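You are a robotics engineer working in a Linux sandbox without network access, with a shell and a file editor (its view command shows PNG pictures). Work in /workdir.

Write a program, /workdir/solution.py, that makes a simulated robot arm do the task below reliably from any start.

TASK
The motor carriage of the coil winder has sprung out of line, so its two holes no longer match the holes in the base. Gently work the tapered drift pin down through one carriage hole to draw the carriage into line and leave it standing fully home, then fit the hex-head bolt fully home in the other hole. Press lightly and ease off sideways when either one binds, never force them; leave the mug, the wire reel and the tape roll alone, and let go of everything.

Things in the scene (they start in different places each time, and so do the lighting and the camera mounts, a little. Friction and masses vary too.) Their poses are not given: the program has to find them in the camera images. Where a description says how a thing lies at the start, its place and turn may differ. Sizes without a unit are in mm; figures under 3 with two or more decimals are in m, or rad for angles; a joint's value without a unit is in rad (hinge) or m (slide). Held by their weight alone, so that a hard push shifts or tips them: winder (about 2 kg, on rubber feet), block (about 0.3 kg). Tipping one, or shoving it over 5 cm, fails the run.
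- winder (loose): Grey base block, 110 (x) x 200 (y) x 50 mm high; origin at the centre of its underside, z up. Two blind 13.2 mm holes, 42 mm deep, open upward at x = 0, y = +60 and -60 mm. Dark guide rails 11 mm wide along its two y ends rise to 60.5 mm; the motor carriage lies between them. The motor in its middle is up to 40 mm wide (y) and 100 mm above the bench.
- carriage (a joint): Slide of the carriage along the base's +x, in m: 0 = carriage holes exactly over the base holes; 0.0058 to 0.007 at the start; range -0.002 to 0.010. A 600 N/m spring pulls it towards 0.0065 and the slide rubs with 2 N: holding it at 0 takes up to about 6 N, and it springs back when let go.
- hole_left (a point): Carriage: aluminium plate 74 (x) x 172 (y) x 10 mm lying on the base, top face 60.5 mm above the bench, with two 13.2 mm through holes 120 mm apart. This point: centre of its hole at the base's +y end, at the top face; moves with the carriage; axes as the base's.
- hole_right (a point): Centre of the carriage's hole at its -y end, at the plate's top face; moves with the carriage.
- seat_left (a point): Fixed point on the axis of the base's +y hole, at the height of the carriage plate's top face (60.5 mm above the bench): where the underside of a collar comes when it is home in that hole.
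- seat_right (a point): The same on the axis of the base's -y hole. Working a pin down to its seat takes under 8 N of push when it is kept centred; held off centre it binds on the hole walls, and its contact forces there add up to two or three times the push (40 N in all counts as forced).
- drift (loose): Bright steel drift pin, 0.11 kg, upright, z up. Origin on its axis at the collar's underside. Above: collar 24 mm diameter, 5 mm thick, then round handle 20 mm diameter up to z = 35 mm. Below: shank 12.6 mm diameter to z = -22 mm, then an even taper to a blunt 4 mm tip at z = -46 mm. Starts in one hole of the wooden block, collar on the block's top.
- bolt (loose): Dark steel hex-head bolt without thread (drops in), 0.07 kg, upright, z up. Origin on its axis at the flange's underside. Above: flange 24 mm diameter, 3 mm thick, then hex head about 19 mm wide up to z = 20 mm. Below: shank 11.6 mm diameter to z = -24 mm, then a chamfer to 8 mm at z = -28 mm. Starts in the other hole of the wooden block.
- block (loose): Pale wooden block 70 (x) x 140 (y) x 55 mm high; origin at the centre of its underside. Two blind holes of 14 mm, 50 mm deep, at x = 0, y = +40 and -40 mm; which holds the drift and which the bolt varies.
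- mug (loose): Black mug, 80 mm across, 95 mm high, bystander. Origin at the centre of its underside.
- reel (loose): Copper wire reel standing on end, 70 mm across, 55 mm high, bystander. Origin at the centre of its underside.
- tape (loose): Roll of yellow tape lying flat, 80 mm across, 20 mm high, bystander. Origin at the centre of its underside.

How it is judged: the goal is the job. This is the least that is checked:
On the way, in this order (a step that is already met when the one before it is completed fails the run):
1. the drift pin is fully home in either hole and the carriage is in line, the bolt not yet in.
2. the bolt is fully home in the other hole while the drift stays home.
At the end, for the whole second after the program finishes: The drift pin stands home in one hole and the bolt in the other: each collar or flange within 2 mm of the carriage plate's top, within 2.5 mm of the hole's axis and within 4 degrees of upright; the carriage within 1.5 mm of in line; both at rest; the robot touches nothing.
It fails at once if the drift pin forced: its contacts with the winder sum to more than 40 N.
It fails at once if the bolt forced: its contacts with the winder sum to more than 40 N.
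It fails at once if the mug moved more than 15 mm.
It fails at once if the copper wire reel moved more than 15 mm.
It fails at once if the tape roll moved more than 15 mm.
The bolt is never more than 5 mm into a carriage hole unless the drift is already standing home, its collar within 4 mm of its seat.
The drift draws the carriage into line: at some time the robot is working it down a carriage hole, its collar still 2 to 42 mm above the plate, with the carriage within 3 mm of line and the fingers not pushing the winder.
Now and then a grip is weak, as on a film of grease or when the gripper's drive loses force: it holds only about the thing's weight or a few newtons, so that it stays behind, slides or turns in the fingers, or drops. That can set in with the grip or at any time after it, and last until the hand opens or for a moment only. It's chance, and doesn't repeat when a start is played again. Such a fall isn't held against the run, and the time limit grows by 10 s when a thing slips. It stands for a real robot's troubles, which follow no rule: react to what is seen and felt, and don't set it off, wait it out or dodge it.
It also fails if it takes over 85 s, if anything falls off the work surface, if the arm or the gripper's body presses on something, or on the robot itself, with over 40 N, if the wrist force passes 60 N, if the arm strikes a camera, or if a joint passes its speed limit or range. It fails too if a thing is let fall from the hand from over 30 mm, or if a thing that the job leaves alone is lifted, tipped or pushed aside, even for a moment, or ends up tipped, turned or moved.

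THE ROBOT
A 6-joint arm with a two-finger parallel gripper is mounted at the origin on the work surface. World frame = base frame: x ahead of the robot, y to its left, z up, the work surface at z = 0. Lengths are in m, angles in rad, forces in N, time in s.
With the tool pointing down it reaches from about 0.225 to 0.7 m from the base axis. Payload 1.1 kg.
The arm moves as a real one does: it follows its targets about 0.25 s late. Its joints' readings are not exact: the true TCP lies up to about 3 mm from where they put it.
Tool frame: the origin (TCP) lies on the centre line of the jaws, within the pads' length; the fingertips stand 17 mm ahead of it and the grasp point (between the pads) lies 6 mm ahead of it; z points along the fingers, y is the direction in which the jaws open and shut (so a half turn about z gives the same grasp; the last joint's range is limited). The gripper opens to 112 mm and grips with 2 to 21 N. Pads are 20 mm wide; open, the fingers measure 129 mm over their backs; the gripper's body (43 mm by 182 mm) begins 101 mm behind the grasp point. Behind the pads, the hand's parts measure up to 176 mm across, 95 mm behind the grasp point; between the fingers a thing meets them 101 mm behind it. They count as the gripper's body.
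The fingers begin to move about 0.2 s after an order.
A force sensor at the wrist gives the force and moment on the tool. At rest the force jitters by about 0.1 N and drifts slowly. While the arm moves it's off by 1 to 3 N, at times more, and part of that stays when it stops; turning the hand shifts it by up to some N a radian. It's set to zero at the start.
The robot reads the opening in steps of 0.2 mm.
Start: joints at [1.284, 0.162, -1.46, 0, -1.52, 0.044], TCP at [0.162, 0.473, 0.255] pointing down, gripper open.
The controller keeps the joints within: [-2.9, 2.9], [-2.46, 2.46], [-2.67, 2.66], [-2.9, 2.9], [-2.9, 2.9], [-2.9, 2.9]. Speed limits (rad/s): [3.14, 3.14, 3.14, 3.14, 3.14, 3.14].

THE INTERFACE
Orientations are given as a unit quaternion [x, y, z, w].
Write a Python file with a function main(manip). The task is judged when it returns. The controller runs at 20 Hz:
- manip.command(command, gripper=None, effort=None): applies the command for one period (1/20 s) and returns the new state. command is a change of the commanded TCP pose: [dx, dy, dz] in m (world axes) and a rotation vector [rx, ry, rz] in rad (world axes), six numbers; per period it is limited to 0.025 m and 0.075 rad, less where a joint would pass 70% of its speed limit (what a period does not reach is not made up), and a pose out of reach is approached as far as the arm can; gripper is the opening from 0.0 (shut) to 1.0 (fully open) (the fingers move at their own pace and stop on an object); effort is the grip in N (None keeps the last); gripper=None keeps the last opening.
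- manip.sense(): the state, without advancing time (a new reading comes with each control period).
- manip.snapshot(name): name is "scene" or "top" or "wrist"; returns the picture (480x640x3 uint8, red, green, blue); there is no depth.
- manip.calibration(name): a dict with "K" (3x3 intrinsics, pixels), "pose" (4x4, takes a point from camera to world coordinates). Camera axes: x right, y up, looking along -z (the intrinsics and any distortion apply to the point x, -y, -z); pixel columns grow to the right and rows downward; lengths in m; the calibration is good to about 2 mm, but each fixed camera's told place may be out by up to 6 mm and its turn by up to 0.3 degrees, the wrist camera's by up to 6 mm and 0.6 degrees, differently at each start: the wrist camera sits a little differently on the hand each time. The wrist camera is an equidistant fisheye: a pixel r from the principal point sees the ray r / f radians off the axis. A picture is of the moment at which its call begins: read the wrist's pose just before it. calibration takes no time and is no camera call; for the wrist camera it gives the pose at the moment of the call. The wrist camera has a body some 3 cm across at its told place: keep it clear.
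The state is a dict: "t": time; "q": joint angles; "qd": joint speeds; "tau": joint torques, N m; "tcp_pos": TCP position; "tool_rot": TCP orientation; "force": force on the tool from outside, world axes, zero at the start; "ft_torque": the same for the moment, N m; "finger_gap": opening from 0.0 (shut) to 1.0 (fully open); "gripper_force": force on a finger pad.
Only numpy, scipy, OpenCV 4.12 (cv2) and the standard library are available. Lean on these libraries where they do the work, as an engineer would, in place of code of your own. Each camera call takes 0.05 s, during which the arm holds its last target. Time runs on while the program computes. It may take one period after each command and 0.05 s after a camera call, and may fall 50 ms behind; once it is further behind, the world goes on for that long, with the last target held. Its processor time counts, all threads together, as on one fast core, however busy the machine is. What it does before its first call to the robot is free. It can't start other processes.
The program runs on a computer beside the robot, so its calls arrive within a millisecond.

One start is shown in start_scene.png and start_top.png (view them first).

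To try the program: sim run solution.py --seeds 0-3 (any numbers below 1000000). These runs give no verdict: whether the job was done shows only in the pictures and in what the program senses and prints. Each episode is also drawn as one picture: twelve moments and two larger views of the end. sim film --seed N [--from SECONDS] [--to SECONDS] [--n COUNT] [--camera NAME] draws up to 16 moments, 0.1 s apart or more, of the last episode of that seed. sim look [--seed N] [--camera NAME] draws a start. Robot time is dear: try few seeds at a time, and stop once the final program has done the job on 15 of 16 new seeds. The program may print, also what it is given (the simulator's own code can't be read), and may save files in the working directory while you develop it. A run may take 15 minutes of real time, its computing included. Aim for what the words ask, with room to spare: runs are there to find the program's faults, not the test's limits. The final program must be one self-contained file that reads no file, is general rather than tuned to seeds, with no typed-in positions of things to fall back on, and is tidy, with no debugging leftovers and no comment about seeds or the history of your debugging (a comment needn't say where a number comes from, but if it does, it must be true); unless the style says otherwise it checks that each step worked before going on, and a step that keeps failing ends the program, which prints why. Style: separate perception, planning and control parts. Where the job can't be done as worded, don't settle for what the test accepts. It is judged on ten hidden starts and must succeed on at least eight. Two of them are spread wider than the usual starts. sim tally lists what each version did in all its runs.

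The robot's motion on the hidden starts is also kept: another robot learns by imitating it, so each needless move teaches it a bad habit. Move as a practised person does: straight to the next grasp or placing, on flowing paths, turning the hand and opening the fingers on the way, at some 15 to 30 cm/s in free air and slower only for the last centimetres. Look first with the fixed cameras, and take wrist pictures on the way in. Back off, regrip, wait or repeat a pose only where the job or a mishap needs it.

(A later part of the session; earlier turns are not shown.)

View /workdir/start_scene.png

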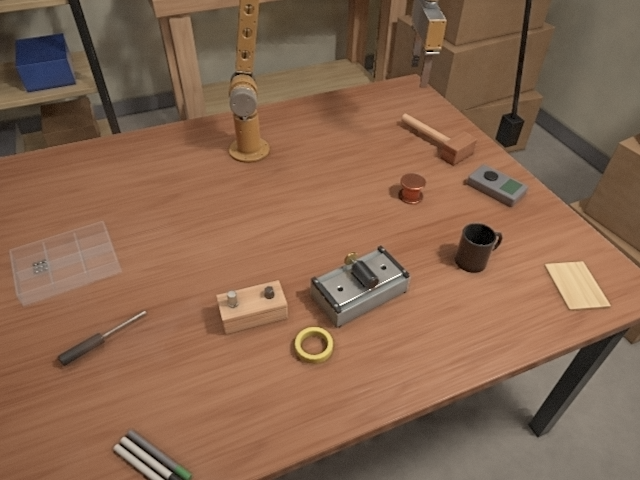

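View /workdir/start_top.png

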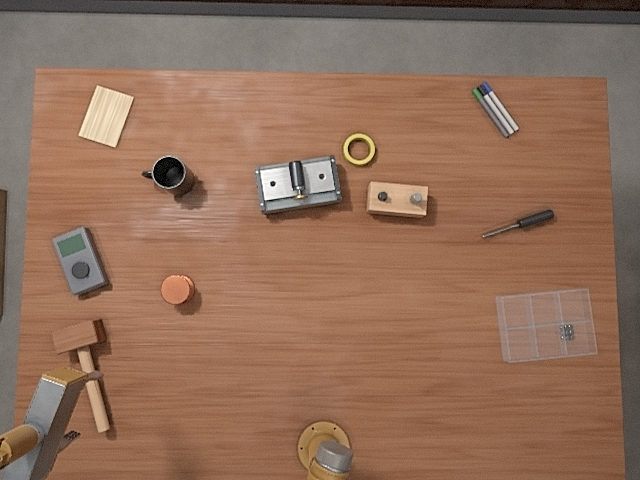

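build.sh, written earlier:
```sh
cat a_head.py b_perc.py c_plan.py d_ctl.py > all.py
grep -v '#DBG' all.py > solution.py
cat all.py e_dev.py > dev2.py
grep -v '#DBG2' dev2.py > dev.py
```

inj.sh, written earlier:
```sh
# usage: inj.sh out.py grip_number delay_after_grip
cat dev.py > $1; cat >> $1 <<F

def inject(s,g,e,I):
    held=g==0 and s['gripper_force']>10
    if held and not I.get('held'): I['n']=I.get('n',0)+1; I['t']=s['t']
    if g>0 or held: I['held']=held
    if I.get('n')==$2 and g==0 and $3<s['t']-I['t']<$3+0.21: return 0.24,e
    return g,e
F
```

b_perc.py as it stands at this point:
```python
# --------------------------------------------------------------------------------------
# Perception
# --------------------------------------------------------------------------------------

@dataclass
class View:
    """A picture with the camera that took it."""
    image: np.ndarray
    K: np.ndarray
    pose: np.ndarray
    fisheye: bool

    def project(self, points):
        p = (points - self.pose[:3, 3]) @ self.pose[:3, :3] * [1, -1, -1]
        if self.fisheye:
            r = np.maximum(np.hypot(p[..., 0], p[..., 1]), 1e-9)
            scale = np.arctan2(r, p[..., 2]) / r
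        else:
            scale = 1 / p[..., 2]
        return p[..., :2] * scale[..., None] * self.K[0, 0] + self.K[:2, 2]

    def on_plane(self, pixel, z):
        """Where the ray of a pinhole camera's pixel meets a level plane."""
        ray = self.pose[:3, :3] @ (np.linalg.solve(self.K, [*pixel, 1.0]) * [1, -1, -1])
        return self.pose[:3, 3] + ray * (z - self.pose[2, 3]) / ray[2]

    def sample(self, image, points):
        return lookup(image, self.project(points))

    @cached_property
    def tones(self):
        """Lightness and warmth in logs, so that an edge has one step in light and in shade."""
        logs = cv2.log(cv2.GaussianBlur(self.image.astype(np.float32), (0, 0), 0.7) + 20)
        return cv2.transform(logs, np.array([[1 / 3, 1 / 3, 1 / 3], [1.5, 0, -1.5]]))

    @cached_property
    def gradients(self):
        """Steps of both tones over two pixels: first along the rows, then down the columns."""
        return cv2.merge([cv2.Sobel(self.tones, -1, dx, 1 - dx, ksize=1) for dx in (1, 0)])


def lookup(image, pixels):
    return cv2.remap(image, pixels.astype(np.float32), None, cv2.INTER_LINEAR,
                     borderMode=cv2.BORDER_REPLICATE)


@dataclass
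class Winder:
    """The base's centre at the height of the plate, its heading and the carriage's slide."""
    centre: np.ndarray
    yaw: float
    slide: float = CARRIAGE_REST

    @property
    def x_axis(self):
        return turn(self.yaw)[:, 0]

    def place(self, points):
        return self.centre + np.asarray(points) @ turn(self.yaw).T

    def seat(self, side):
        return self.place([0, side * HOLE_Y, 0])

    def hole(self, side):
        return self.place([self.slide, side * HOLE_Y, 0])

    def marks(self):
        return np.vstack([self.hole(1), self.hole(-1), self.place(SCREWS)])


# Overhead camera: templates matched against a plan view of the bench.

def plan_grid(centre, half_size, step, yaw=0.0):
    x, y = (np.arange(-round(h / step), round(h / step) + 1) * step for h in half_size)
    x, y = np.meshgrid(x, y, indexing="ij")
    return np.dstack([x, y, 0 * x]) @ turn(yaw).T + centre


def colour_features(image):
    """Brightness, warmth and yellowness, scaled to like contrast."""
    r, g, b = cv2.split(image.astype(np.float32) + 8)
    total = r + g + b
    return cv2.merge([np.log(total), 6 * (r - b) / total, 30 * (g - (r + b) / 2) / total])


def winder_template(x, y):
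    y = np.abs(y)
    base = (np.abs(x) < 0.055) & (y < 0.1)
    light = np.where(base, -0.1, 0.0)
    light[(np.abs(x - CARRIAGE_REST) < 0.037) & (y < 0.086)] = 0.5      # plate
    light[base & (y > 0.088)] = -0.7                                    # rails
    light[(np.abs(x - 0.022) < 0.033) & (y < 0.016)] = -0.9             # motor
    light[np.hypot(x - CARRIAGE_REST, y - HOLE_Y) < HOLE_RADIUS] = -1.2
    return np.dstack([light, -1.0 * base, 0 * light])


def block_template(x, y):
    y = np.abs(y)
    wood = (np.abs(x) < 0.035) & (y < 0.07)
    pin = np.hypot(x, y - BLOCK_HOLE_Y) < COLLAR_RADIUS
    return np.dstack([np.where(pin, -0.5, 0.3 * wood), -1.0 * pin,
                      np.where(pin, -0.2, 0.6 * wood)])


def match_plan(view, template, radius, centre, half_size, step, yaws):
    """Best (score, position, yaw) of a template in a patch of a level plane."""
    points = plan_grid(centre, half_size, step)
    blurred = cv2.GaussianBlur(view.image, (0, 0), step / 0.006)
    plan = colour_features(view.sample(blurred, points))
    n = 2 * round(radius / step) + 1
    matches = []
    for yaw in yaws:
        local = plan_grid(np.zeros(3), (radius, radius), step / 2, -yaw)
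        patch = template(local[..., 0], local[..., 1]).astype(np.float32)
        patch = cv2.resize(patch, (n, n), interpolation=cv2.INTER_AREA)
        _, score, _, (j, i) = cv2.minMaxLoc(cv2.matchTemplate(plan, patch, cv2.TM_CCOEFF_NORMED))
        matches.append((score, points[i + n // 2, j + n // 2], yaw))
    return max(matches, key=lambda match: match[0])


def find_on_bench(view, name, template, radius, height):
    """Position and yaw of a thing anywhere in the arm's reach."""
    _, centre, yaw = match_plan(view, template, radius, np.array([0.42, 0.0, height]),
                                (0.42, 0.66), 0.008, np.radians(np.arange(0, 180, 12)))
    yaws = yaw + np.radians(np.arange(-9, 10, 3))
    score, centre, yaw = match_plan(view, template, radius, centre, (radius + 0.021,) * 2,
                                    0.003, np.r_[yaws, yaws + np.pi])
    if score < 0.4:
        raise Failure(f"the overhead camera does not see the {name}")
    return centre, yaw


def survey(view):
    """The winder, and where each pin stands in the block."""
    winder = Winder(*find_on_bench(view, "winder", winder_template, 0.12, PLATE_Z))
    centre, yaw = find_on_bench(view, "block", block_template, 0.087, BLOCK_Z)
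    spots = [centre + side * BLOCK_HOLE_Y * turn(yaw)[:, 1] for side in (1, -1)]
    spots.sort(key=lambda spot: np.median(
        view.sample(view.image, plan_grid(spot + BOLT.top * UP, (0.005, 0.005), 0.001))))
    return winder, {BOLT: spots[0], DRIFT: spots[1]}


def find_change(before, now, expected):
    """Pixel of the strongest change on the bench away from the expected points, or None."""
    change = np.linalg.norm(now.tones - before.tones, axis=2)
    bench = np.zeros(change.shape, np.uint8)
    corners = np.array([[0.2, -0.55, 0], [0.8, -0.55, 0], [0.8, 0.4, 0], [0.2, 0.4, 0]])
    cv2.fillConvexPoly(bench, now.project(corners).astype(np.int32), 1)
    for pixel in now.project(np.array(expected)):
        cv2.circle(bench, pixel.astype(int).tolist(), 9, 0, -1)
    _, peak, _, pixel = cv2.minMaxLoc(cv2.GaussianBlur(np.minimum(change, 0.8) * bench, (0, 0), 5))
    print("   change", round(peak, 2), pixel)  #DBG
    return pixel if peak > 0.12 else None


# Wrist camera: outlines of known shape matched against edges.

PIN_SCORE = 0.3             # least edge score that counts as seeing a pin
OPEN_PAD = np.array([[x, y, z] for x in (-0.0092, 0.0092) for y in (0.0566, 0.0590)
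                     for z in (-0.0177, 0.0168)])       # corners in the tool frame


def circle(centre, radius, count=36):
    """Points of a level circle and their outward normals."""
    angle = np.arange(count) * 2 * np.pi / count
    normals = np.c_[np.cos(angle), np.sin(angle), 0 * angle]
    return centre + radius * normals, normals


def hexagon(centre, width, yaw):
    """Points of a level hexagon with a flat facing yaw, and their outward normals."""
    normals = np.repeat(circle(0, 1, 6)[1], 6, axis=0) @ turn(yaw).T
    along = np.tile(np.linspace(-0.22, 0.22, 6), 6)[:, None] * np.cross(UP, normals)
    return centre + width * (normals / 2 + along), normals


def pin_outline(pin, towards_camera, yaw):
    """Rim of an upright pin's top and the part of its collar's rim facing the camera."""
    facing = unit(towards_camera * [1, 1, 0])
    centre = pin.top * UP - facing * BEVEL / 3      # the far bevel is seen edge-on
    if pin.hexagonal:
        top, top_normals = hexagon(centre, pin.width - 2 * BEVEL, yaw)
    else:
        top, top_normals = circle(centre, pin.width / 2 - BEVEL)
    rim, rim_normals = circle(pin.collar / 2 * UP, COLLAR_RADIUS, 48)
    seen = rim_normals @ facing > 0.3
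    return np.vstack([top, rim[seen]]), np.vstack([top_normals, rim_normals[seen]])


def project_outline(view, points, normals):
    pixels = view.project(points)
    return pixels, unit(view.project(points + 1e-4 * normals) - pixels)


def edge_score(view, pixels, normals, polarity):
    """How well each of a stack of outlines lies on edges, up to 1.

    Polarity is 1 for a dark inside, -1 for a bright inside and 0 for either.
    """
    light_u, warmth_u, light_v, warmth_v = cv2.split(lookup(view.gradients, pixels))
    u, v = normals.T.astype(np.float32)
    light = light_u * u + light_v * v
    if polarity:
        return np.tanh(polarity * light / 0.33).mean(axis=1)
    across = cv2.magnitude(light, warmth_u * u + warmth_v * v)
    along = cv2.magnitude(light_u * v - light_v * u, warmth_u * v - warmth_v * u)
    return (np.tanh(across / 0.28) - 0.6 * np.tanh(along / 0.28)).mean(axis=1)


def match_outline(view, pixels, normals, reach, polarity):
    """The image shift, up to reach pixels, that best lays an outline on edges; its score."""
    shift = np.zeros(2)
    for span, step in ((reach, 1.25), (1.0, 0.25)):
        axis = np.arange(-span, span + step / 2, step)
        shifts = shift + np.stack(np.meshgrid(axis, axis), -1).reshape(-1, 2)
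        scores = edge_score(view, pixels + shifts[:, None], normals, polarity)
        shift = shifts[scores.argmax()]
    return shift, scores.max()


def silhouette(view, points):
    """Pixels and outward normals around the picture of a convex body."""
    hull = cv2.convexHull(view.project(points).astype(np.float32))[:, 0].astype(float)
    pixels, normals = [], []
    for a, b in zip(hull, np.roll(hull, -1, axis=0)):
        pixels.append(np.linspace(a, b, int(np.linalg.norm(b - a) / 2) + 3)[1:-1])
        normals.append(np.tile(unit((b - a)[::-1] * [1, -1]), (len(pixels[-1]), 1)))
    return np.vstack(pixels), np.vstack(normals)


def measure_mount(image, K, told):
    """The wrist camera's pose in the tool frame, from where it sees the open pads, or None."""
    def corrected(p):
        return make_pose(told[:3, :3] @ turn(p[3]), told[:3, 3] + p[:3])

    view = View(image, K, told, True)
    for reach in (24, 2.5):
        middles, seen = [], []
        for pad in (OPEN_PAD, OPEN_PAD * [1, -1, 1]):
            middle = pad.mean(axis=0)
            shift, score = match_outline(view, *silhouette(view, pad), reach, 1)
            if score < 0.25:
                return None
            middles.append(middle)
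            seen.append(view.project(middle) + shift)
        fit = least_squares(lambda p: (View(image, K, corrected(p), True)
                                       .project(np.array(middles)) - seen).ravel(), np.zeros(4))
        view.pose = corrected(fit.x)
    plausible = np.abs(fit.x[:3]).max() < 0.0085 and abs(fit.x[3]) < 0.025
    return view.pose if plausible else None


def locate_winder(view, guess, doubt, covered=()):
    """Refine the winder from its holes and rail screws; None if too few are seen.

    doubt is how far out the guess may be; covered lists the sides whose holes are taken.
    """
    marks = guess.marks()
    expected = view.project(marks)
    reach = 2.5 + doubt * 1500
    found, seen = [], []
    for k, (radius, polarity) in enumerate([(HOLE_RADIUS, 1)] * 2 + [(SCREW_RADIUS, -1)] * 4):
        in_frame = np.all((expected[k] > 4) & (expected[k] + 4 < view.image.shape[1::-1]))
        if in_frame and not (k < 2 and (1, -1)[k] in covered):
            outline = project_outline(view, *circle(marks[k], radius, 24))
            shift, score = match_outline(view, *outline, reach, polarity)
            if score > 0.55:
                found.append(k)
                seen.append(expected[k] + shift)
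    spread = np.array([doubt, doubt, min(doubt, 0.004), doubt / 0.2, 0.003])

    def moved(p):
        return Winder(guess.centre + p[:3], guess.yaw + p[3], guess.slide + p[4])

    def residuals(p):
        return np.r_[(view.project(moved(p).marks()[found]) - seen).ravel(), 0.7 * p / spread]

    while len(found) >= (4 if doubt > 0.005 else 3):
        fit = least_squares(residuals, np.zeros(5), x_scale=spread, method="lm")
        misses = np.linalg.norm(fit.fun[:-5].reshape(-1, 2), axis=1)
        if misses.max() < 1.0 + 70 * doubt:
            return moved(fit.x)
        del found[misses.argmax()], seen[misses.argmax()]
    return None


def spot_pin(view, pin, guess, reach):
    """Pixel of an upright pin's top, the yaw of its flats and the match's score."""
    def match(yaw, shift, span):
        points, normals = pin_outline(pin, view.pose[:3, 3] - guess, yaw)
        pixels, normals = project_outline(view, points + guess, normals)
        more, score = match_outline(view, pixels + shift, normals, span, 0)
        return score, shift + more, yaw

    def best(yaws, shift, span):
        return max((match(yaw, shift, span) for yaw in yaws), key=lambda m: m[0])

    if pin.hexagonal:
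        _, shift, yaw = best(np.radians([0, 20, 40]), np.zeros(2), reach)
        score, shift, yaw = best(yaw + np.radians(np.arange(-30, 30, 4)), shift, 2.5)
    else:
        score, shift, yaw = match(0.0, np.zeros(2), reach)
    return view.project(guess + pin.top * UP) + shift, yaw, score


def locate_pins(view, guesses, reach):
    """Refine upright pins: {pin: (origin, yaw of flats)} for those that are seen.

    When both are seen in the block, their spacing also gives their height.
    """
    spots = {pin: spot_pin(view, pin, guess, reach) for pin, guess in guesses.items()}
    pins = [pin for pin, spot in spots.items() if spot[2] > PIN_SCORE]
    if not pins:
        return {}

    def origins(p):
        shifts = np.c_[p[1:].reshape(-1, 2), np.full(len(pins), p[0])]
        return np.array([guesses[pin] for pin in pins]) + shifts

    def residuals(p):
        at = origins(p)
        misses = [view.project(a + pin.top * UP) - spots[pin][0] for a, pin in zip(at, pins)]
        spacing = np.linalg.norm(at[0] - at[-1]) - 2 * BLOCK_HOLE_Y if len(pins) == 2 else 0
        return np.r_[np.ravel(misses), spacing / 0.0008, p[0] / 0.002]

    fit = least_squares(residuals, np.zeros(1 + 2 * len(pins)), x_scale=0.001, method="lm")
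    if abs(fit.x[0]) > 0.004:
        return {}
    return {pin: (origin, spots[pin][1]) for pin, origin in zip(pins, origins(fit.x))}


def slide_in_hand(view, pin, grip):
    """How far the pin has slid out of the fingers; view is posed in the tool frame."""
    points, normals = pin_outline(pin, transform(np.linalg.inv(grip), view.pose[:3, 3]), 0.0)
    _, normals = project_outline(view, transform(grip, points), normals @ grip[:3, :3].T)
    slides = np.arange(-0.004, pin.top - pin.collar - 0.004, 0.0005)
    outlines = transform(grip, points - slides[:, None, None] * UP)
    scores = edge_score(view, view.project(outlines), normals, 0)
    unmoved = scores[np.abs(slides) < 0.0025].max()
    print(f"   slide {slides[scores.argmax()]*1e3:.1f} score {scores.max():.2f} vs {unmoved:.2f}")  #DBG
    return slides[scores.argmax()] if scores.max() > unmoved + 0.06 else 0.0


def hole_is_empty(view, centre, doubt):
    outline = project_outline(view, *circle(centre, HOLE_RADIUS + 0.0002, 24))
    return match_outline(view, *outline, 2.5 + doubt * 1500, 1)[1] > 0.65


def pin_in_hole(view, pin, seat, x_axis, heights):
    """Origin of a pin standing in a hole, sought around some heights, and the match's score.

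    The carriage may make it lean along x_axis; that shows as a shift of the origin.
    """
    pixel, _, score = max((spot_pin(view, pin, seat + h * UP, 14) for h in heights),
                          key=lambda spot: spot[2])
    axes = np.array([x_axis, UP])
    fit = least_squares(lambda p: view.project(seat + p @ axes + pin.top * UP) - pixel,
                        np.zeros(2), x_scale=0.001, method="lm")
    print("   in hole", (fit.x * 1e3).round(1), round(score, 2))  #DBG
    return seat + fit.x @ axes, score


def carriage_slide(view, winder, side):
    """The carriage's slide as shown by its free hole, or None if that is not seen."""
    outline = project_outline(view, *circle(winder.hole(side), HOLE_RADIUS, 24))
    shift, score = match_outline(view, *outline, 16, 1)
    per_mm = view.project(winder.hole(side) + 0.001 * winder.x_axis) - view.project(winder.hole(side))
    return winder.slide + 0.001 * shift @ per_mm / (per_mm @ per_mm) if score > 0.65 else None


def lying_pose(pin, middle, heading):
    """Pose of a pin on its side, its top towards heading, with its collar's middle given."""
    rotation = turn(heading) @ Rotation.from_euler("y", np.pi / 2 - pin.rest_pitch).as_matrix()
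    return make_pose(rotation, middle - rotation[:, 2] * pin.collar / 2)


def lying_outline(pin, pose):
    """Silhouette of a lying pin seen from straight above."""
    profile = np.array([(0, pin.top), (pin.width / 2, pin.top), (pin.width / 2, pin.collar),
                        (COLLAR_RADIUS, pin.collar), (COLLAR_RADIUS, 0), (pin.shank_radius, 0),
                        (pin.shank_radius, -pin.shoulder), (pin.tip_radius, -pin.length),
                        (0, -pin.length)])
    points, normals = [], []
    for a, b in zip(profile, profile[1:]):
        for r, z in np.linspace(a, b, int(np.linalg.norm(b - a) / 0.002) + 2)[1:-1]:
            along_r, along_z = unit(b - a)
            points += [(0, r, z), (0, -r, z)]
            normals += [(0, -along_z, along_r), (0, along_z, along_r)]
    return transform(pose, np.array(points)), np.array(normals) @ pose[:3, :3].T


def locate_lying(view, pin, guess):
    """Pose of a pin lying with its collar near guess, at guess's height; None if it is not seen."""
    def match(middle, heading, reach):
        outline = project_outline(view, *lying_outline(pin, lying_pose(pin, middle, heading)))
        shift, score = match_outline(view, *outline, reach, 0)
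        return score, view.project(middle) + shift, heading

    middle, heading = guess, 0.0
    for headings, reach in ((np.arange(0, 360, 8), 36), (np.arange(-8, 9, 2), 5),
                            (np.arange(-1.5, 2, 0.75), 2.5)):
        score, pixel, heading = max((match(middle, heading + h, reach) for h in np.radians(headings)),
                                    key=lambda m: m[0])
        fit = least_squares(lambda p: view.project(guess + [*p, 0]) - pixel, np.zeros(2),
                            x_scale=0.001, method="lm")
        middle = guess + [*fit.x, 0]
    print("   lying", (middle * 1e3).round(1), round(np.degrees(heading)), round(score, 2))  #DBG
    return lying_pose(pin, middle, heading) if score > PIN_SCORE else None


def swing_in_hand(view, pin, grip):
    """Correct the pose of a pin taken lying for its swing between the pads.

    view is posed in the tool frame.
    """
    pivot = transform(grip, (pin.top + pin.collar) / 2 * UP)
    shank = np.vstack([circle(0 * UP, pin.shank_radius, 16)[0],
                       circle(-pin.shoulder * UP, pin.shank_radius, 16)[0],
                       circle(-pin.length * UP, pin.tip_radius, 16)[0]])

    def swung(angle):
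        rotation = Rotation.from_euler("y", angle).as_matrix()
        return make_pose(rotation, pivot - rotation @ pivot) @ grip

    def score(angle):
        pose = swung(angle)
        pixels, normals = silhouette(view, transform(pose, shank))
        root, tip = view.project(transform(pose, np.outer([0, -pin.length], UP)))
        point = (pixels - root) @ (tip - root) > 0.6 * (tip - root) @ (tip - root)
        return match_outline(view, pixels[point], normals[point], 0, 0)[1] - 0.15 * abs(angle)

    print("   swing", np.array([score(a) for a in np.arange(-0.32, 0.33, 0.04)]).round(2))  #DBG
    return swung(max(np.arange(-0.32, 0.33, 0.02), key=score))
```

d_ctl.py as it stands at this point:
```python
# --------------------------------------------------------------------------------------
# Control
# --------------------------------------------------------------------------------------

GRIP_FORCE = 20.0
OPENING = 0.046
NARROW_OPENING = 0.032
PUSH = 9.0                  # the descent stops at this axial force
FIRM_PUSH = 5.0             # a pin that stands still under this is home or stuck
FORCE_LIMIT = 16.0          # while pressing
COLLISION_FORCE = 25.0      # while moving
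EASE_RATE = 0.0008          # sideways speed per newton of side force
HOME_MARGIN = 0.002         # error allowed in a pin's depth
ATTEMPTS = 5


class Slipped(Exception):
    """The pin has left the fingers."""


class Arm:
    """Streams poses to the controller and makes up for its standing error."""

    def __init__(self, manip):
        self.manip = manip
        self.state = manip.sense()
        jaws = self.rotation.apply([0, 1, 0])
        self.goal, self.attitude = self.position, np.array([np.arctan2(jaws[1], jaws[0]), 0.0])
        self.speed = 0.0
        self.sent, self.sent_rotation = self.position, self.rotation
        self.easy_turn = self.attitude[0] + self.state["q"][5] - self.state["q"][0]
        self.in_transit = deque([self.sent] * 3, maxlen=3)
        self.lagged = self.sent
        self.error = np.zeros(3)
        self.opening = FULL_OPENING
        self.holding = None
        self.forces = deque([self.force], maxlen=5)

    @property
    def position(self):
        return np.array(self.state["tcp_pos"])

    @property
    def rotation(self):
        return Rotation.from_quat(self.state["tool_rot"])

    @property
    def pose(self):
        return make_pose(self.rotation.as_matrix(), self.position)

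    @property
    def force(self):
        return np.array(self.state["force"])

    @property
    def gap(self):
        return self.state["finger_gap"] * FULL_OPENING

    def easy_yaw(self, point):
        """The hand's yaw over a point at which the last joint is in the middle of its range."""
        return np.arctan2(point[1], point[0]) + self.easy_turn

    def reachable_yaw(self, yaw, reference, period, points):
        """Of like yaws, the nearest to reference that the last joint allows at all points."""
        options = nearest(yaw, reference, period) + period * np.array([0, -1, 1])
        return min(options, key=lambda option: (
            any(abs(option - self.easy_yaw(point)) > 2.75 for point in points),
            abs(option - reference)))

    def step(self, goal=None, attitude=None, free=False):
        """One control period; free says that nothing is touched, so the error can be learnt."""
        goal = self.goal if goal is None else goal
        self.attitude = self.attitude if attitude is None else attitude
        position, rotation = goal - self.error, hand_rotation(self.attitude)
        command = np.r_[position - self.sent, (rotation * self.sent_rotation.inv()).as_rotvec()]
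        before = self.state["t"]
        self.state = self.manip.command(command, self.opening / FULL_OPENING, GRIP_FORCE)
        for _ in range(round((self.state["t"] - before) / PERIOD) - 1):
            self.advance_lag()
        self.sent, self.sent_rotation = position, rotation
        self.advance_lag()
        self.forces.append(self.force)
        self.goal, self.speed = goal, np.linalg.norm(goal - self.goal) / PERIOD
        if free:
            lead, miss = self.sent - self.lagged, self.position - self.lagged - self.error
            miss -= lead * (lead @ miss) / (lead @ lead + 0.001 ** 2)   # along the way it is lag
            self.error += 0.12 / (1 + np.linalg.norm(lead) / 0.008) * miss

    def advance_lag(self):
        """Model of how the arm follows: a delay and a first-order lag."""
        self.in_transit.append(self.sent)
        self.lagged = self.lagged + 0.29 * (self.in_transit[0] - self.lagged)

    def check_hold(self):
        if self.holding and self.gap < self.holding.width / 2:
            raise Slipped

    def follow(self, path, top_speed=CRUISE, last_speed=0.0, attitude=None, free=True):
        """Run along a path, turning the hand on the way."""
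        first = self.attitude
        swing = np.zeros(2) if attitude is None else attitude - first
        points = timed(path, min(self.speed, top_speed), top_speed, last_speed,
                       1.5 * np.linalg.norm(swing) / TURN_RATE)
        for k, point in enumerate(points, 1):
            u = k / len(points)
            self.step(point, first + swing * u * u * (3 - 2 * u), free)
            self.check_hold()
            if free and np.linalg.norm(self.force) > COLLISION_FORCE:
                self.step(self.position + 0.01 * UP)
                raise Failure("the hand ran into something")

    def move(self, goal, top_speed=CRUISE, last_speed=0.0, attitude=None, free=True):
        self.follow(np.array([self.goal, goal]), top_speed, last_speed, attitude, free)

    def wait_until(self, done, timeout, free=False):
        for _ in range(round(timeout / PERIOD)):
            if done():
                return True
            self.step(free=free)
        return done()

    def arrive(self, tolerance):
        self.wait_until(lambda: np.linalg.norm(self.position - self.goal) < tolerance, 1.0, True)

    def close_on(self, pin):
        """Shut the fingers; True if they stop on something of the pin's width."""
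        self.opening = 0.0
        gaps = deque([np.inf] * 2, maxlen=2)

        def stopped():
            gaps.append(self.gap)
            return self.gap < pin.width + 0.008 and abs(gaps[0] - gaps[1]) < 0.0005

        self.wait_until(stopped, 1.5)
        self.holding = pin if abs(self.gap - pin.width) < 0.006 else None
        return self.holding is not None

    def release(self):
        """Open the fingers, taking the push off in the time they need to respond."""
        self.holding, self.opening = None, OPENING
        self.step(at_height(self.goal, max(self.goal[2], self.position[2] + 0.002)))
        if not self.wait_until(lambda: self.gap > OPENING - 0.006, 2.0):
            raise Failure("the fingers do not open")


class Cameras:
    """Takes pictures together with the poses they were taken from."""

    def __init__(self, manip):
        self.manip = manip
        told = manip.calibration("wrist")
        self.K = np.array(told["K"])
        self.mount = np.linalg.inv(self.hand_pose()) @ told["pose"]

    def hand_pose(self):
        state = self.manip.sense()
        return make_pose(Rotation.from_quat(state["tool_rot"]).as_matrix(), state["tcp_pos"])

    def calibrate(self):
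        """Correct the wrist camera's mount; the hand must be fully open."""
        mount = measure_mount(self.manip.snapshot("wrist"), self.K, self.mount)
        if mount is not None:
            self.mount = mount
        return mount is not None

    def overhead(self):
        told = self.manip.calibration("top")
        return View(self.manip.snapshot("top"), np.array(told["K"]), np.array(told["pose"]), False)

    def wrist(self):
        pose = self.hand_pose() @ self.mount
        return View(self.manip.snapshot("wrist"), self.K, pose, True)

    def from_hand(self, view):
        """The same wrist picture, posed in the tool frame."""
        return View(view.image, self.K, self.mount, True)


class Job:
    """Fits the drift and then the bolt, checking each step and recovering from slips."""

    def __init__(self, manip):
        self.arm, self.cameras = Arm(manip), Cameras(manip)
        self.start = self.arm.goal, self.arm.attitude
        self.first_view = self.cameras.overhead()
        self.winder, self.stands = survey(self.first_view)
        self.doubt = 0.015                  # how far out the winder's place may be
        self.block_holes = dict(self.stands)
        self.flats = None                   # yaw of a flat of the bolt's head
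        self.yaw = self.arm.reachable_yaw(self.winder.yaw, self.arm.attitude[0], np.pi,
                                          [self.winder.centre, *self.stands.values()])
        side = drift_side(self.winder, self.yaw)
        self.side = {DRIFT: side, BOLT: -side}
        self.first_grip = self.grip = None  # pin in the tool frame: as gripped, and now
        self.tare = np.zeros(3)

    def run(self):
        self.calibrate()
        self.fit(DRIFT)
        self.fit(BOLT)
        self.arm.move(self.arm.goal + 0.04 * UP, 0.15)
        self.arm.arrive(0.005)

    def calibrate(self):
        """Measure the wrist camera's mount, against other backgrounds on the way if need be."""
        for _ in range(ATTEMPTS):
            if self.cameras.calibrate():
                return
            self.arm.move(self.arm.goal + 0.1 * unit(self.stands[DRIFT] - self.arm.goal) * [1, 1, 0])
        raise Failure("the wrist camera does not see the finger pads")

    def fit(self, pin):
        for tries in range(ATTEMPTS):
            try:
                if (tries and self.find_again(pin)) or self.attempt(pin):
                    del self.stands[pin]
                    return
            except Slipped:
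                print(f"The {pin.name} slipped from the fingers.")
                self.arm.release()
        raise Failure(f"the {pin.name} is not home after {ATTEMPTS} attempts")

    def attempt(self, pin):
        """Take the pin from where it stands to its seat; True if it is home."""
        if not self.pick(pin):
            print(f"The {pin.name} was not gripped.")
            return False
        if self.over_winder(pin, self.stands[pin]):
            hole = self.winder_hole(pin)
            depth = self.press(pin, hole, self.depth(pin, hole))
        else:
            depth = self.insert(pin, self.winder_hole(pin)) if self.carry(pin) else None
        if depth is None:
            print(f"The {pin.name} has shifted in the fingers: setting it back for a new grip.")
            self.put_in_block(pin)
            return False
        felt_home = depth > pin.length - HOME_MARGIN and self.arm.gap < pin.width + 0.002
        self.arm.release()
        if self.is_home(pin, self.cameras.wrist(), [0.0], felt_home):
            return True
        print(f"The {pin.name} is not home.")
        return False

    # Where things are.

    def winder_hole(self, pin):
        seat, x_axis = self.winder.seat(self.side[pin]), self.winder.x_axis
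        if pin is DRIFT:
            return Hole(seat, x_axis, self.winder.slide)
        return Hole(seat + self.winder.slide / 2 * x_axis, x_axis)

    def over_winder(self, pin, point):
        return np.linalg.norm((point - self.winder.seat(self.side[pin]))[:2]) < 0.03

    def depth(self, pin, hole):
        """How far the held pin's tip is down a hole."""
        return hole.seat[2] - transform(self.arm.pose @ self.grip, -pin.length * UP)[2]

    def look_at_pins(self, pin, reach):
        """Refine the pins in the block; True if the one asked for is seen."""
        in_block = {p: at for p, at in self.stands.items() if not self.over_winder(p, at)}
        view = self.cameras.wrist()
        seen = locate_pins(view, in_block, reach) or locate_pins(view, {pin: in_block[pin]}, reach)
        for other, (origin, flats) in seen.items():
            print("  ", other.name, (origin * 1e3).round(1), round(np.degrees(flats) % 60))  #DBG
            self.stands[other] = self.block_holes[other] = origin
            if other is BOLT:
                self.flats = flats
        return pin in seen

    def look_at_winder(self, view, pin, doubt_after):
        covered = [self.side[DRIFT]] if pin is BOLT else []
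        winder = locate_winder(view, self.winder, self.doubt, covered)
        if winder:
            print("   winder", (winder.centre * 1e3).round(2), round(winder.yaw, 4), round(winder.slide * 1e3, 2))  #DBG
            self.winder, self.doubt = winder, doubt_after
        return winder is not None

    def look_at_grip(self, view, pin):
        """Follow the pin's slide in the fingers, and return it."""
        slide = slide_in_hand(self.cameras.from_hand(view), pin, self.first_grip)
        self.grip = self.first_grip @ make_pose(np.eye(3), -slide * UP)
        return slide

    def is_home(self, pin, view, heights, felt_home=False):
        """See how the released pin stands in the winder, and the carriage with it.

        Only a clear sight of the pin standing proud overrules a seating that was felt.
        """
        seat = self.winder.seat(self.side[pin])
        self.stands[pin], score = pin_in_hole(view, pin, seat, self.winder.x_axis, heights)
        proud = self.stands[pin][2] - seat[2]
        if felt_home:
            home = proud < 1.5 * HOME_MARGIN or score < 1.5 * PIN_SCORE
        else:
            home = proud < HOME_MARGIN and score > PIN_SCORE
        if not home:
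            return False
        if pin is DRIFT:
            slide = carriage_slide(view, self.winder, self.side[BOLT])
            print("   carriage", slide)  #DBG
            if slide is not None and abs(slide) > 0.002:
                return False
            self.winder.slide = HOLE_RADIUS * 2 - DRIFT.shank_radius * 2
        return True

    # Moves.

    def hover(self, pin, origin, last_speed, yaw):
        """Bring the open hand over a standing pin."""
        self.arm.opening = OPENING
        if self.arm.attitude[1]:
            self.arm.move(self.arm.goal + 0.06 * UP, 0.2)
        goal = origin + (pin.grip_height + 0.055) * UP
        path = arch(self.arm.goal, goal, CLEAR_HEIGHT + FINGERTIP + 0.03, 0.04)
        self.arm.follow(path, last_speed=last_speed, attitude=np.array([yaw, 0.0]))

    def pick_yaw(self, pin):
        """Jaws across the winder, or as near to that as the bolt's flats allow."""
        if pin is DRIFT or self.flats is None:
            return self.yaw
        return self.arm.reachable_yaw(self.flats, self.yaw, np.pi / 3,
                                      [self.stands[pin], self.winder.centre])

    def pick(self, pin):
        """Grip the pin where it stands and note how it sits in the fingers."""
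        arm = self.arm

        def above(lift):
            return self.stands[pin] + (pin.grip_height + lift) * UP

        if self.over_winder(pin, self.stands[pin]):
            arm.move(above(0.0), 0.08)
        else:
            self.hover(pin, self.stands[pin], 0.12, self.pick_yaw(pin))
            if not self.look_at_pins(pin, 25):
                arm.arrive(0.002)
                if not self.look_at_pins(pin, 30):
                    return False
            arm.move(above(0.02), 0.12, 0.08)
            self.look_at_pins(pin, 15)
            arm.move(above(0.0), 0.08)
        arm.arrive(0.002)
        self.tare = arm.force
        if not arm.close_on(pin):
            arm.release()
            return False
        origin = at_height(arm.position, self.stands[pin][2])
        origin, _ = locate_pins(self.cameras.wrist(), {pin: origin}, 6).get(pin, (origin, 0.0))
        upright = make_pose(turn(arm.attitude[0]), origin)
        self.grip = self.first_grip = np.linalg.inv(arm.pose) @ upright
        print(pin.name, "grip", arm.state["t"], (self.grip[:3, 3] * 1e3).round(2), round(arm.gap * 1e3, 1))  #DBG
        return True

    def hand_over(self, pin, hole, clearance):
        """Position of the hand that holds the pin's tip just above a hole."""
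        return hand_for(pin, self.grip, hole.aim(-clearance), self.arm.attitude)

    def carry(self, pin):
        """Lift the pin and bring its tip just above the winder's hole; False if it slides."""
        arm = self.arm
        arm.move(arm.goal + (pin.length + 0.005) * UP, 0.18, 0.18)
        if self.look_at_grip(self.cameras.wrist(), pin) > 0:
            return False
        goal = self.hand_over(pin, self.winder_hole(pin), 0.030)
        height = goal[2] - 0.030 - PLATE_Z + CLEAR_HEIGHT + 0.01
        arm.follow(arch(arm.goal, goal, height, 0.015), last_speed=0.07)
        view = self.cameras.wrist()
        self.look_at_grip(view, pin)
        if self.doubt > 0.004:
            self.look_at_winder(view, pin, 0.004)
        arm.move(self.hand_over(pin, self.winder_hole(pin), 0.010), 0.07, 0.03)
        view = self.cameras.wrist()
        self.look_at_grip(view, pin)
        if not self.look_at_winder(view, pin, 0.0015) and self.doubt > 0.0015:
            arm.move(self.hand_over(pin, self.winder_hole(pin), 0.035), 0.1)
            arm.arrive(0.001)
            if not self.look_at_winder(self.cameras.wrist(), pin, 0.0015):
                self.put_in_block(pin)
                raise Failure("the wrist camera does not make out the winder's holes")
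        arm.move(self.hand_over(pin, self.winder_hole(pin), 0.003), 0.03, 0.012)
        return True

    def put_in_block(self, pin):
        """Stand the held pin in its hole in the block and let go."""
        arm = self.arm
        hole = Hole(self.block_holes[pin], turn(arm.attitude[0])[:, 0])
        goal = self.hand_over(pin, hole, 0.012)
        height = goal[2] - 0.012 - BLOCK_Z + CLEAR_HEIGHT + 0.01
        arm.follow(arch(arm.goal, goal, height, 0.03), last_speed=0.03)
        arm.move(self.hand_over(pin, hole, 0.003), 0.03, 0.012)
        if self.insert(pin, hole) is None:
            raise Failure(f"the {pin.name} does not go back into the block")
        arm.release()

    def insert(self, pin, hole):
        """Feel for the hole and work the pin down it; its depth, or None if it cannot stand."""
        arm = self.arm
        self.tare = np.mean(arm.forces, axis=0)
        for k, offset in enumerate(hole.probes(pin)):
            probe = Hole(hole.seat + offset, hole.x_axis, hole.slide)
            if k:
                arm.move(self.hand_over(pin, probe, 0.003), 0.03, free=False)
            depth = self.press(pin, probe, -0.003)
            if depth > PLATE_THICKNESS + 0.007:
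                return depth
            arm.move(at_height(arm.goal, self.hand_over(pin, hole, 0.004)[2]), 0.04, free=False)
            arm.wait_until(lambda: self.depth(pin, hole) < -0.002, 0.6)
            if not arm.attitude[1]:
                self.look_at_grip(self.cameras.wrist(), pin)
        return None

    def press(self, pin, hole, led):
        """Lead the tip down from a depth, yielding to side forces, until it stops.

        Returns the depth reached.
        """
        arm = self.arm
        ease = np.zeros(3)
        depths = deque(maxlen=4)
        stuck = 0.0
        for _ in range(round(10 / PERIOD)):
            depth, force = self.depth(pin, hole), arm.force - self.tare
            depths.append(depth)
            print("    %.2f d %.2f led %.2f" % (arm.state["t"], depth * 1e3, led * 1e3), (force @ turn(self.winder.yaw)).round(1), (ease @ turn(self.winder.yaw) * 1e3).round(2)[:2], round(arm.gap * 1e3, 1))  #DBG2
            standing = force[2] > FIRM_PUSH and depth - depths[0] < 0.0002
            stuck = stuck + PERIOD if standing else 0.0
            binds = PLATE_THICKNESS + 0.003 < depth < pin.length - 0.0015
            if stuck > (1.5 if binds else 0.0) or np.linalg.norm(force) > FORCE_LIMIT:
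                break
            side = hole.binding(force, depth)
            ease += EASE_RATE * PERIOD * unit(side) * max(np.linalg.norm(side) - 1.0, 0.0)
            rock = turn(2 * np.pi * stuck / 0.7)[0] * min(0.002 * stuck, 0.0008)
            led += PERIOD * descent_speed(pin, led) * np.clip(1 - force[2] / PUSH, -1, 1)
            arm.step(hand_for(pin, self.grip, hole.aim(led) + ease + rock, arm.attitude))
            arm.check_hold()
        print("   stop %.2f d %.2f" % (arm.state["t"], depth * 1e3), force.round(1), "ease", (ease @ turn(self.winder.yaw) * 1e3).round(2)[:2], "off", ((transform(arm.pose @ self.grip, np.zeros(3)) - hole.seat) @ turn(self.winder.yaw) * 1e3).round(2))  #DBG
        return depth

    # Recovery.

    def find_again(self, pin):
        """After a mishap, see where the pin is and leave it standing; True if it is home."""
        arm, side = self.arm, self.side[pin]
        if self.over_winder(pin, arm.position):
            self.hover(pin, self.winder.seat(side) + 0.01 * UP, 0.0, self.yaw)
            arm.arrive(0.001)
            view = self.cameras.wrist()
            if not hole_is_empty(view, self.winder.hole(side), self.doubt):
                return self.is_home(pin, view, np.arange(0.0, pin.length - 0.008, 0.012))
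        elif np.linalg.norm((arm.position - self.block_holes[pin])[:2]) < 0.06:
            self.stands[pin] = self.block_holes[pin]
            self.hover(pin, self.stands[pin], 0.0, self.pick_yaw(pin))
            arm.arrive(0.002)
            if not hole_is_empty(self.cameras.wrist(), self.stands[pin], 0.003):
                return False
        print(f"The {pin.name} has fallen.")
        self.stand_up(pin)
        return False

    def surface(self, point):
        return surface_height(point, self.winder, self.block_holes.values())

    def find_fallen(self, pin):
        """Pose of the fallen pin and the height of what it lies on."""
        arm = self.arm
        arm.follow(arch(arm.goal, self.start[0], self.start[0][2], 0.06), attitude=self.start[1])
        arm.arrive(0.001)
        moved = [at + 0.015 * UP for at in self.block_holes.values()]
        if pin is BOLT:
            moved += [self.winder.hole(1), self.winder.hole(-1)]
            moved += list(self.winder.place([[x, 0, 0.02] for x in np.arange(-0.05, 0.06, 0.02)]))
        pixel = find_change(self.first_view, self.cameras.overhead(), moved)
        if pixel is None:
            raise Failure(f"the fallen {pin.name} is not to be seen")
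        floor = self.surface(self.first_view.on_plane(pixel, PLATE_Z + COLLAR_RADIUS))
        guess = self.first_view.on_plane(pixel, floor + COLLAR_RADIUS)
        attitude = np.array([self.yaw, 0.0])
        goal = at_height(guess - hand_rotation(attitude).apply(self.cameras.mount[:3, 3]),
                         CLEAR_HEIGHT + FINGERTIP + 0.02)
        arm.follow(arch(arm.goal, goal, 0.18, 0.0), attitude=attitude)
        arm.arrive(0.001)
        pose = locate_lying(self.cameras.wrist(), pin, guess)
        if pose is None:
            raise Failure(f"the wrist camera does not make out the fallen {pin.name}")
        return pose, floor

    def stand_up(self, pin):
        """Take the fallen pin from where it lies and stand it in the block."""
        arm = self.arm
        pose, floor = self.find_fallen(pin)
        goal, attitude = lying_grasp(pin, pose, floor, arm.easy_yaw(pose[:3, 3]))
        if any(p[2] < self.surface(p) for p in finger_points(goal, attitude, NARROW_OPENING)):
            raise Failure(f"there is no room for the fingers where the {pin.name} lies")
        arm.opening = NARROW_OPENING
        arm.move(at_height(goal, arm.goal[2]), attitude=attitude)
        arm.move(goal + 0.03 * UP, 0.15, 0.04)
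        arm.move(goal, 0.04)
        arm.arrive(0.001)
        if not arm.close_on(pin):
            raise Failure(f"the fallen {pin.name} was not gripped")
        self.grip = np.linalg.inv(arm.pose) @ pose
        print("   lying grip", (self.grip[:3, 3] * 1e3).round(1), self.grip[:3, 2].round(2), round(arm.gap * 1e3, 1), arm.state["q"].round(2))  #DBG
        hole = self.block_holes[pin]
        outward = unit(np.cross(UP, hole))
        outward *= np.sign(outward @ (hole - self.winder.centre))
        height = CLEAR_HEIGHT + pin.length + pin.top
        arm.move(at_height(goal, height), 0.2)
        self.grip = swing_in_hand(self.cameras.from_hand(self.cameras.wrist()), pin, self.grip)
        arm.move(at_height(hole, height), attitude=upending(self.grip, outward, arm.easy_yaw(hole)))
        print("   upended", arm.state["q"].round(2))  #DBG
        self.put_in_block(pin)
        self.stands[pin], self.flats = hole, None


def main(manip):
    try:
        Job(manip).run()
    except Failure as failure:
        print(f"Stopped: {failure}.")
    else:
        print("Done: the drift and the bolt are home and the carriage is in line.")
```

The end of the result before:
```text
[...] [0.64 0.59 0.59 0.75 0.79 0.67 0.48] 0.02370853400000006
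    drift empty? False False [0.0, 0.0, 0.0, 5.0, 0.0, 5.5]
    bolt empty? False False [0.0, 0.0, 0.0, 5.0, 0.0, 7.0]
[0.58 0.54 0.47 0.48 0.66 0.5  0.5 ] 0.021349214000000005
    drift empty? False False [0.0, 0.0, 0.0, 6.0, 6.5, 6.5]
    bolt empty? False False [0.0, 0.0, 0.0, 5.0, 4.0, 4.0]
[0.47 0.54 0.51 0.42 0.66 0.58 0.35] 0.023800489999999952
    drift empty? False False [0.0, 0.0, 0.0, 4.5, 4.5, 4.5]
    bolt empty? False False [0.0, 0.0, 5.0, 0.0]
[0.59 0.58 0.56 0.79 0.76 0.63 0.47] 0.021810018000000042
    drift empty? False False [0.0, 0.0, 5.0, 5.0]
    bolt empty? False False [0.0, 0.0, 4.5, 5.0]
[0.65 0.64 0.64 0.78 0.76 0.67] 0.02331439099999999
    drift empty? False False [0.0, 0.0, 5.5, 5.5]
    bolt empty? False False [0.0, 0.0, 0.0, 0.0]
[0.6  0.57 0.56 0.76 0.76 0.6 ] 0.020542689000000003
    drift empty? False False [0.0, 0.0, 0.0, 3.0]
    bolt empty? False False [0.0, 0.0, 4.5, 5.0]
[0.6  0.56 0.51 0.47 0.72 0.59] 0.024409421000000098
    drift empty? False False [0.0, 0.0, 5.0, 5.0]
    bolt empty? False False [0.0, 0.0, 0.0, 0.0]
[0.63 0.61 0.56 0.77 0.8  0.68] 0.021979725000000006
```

```bash
cd /workdir; python3 - <<'E'
def rep(s,a,b):
    assert s.count(a)==1,(s.count(a),a); return s.replace(a,b)
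s=open('b_perc.py').read()
s=rep(s,"def hole_is_empty(view, centre, doubt):\n",'def hole_is_empty(view, pin, centre, doubt):\n    """True if the hole\'s rim is seen and the pin is not."""\n    reach = 2.5 + doubt * 1500\n')
s=rep(s,"    return match_outline(view, *outline, 2.5 + doubt * 1500, 1)[1] > 0.65","    return (match_outline(view, *outline, reach, 1)[1] > 0.6\n            and spot_pin(view, pin, centre, reach)[2] < 1.5 * PIN_SCORE)")
open('b_perc.py','w').write(s)
s=open('d_ctl.py').read()
s=s.replace("hole_is_empty(view, ","hole_is_empty(view, pin, ").replace("hole_is_empty(self.cameras.wrist(), ","hole_is_empty(self.cameras.wrist(), pin, ")
open('d_ctl.py','w').write(s)
E
sh build.sh; sh inj.sh i1.py 1 0.9; sh inj.sh i2.py 1 0.2; sh inj.sh i3.py 1 4.0;  sh inj.sh i4.py 2 3.3; sim run i1.py --seeds 20-21; sim run i2.py --seeds 24; sim run i3.py --seeds 25; sim run i4.py --seeds 26
```

```text
seed 20: ran (50.42 s, 0.67 s of it while the program computed)
  peaks (forces smoothed over 0.04 s; joint_speed as a share of its limit): {'wrist_N': 6.12, 'joint_speed': 0.45}
  printed:
       bolt [ 427.5 -330.8   55.1] 42
       drift [ 414.7 -251.8   55.1] 0
       bolt [ 427.2 -330.3   55.6] 42
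       drift [ 415.  -251.    55.6] 0
    drift grip 4.8167 [ 1.   -0.25 24.36] 19.7
       slide 0.0 score 0.51 vs 0.51
    The drift slipped from the fingers.
    The drift has fallen.
       change 0.41 (368, 258)
       lying [ 452.5 -119.1   12.3] 74 0.59
       lying grip [-16.7   0.2  18.7] [ 0.93  0.   -0.37] 19.7 [ 0.08  0.38 -1.87 -0.47 -1.1  -0.95]
       swing [0.16 0.2  0.23 0.21 0.19 0.19 0.24 0.48 0.57 0.59 0.41 0.4  0.35 0.33 0.3  0.3  0.25]
       upended [-1.03  0.45 -1.55  0.93 -1.76 -2.19]
       stop 27.47 d 45.47 [-0.5  0.6  5.2] ease [-0.01  0.01] off [1.   0.32 0.53]
       bolt [ 426.8 -329.7   55.8] 42
       drift [ 414.9 -250.6   55.8] 0
       bolt [ 426.8 -329.5   55.8] 42
       drift [ 414.8 -250.4   55.8] 0
    drift grip 32.1167 [ 1.25 -0.37 24.44] 19.7
       slide 0.0 score 0.53 vs 0.53
       slide 0.5 score 0.49 vs 0.49
       winder [464.49  51.18  61.03] 0.1202 6.44
       slide 0.5 score 0.49 vs 0.49
       winder [464.53  51.34  60.94] 0.1202 6.39
       stop 38.52 d 45.42 [0.  1.  5.9] ease [3.01 2.16] off [0.59 0.92 0.58]
       in hole [ 1.4 -0.6] 0.34
       carriage 0.001062690233002428
       bolt [ 426.3 -328.8   55.8] 42
       bolt [ 426.4 -328.7   55.8] 42
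    bolt grip 42.2167 [ 0.56 -0.33 22.48] 18.5
       slide -0.5 score 0.57 vs 0.57
       slide 0.0 score 0.44 vs 0.44
       slide -1.0 score 0.48 vs 0.48
       winder [464.57  51.7   61.27] 0.1223 0.44
       stop 47.87 d 27.92 [-0.5  1.6  6.2] ease [0.71 0.45] off [ 0.11 -0.    0.08]
       in hole [0.3 0.5] 0.75
    Done: the drift and the bolt are home and the carriage is in line.
    data/r_19701386.pkl
seed 21: ran (50.38 s, 0.68 s of it while the program computed)
  peaks (forces smoothed over 0.04 s; joint_speed as a share of its limit): {'wrist_N': 7.69, 'joint_speed': 0.3}
  printed:
       bolt [ 519.4 -218.1   55.2] 50
       drift [ 490.7 -143.3   55.2] 0
       bolt [ 519.5 -218.3   55.7] 50
       drift [ 490.5 -143.4   55.7] 0
    drift grip 4.575 [ 0.19 -0.39 24.41] 19.7
       slide -0.5 score 0.53 vs 0.53
    The drift slipped from the fingers.
    The drift has fallen.
       change 0.42 (323, 250)
       lying [500.7  -3.7  12.4] 87 0.59
       lying grip [-16.    0.1  18.1] [ 0.93 -0.   -0.37] 19.7 [ 0.31  0.45 -1.77 -0.46 -1.13 -0.97]
       swing [0.21 0.25 0.34 0.36 0.28 0.36 0.41 0.51 0.67 0.59 0.46 0.34 0.34 0.32 0.28 0.23 0.23]
       upended [-0.75  0.51 -1.48  0.96 -1.77 -2.16]
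       stop 27.78 d 44.37 [-1.7 -1.4  7.7] ease [-0.78 -1.68] off [0.24 0.81 1.63]
       bolt [ 519.3 -217.3   56.3] 50
       drift [ 491.  -142.2   56.3] 0
       bolt [ 519.2 -216.9   56.4] 50
       drift [ 490.7 -142.1   56.4] 0
    drift grip 32.1833 [ 0.64  0.04 24.89] 19.7
       slide 1.5 score 0.51 vs 0.51
       slide -0.5 score 0.49 vs 0.49
       winder [510.23 153.81  60.92] 6.0198 6.48
       slide 1.0 score 0.48 vs 0.48
       winder [510.26 154.    61.33] 6.0197 6.54
       stop 38.58 d 45.21 [0.1 0.4 5.4] ease [1.33 1.32] off [0.17 0.37 0.79]
       in hole [0.1 0. ] 0.44
       carriage 0.0006954289904477261
       bolt [ 518.5 -216.6   56.4] 50
       bolt [ 518.2 -217.    56.4] 50
    bolt grip 42.2333 [ 0.07 -0.29 22.72] 18.5
       slide 0.0 score 0.63 vs 0.63
       slide -0.5 score 0.55 vs 0.55
       slide 0.0 score 0.54 vs 0.54
       winder [510.49 153.77  61.66] 6.0197 0.91
       stop 47.83 d 27.53 [-1.3  0.2  5.1] ease [0. 0.] off [-0.37 -0.51  0.47]
       in hole [-0.   1.7] 0.76
    Done: the drift and the bolt are home and the carriage is in line.
    data/r_19702339.pkl
seed 20 drawn, picture: /workdir/pics/film_30_20.png
seed 21 drawn, picture: /workdir/pics/film_30_21.png
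2 run
seed 24: ran (26.46 s, 0.11 s of it while the program computed)
  peaks (forces smoothed over 0.04 s; joint_speed as a share of its limit): {'wrist_N': 6.21, 'joint_speed': 0.3}
  printed:
       bolt [ 562.2 -205.4   54.4] 42
       drift [ 577.5 -283.6   54.4] 0
       bolt [ 562.5 -205.5   54.2] 38
       drift [ 577.7 -283.9   54.2] 0
    drift grip 5.1083 [ 0.07  0.02 24.21] 19.7
       slide 9.0 score 0.54 vs 0.34
    The drift has shifted in the fingers: setting it back for a new grip.
    The drift slipped from the fingers.
       bolt [ 561.6 -204.5   53.8] 38
       drift [ 574.6 -283.2   53.8] 0
       bolt [ 561.6 -204.6   53.8] 42
       drift [ 574.8 -283.5   53.8] 0
    drift grip 8.6583 [ 0.19  0.01 24.11] 19.7
       slide 0.0 score 0.56 vs 0.56
       slide 0.5 score 0.58 vs 0.58
       winder [576.55  28.32  61.38] 0.1075 6.36
       slide 0.0 score 0.54 vs 0.54
       winder [576.77  28.3   61.79] 0.1079 6.27
       stop 15.31 d 48.38 [-1.5  0.8  5.8] ease [ 2.81 -0.27] off [ 0.76 -0.67 -2.38]
       in hole [0.6 2.5] 0.29
       carriage 0.0010676415446361125
       bolt [ 560.4 -203.5   53.8] 42
       bolt [ 560.5 -203.7   53.8] 42
    bolt grip 18.4583 [-0.77 -0.51 22.27] 18.5
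       slide 0.5 score 0.66 vs 0.66
       slide 0.0 score 0.56 vs 0.56
       slide 0.0 score 0.58 vs 0.58
       winder [577.04  28.32  61.67] 0.1081 0.82
       stop 23.91 d 30.19 [-1.3  0.4  6. ] ease [0. 0.] off [-0.46 -0.34 -2.19]
       in hole [ 0.5 -0.3] 0.85
    Done: the drift and the bolt are home and the carriage is in line.
    data/r_19738648.pkl
seed 24 drawn, picture: /workdir/pics/film_31_24.png
1 run
seed 25: ran (21.84 s, 0.09 s of it while the program computed)
  peaks (forces smoothed over 0.04 s; joint_speed as a share of its limit): {'wrist_N': 5.52, 'joint_speed': 0.3}
  printed:
       bolt [ 428.9 -174.6   55.3] 10
       drift [452.4 -97.9  55.3] 0
       bolt [ 429.3 -175.1   55.4] 14
       drift [452.7 -98.6  55.4] 0
    drift grip 4.3417 [ 0.06  0.43 24.46] 19.7
       slide 0.0 score 0.55 vs 0.55
       slide 0.0 score 0.56 vs 0.56
       winder [466.49  74.83  62.28] -0.0183 5.8
       slide 0.0 score 0.59 vs 0.59
       winder [466.61  74.69  62.46] -0.0176 5.91
       stop 10.69 d 47.88 [-1.4 -1.3  5.1] ease [ 0.56 -0.45] off [ 0.19 -0.88 -1.88]
       in hole [ 0.9 -0.7] 0.48
       carriage 0.0014187921536781
       bolt [ 427.8 -174.7   55.4] 14
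       bolt [ 428.4 -175.2   55.4] 14
    bolt grip 13.8917 [-0.18 -0.06 22.84] 18.5
       slide 0.0 score 0.67 vs 0.67
       slide 0.0 score 0.59 vs 0.59
       slide -1.0 score 0.57 vs 0.57
       winder [466.42  74.59  62.3 ] -0.0177 1.0
       stop 19.34 d 29.09 [ 0.6 -1.1  5. ] ease [ 0.25 -0.16] off [ 0.11 -0.54 -1.09]
       in hole [0.4 0.6] 0.77
    Done: the drift and the bolt are home and the carriage is in line.
    data/r_19770400.pkl
seed 25 drawn, picture: /workdir/pics/film_32_25.png
1 run
seed 26: ran (25.59 s, 0.14 s of it while the program computed)
  peaks (forces smoothed over 0.04 s; joint_speed as a share of its limit): {'wrist_N': 5.74, 'joint_speed': 0.34}
  printed:
       bolt [ 533.  -206.3   55.1] 18
       drift [ 537.3 -286.2   55.1] 0
       bolt [ 533.4 -204.7   54.8] 30
       drift [ 536.2 -284.5   54.8] 0
    drift grip 5.0917 [ 0.44 -0.33 24.36] 19.7
       slide 0.0 score 0.56 vs 0.56
       slide 0.0 score 0.56 vs 0.56
       winder [555.04  27.    57.42] 0.2973 6.9
       slide 0.0 score 0.56 vs 0.56
       winder [554.99  25.25  59.73] 0.2947 6.99
       stop 11.34 d 45.28 [0.5 1.7 5.3] ease [3.24 1.86] off [0.72 0.34 0.72]
       in hole [ 0.5 -0.2] 0.48
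       carriage 0.0011556053085771713
       bolt [ 530.7 -208.9   54.8] 18
       bolt [ 531.3 -203.3   54.8] 30
    bolt grip 14.4917 [-0.42 -0.17 22.37] 18.5
       slide -0.5 score 0.59 vs 0.59
    The bolt slipped from the fingers.
       bolt [ 530.6 -203.2   54.8] 30
       bolt [ 530.3 -202.9   54.8] 30
    bolt grip 17.8917 [-0.29 -0.16 22.36] 18.5
       slide 0.0 score 0.62 vs 0.62
       slide -2.0 score 0.52 vs 0.52
       slide -0.5 score 0.56 vs 0.56
       winder [555.09  25.54  59.67] 0.2955 0.9
       stop 23.09 d 28.34 [-0.5  0.1  5.8] ease [0.02 0.02] off [ 0.09 -0.32 -0.34]
       in hole [1.3 0.4] 0.43
    Done: the drift and the bolt are home and the carriage is in line.
    data/r_19830429.pkl
seed 26 drawn, picture: /workdir/pics/film_33_26.png
1 run
```

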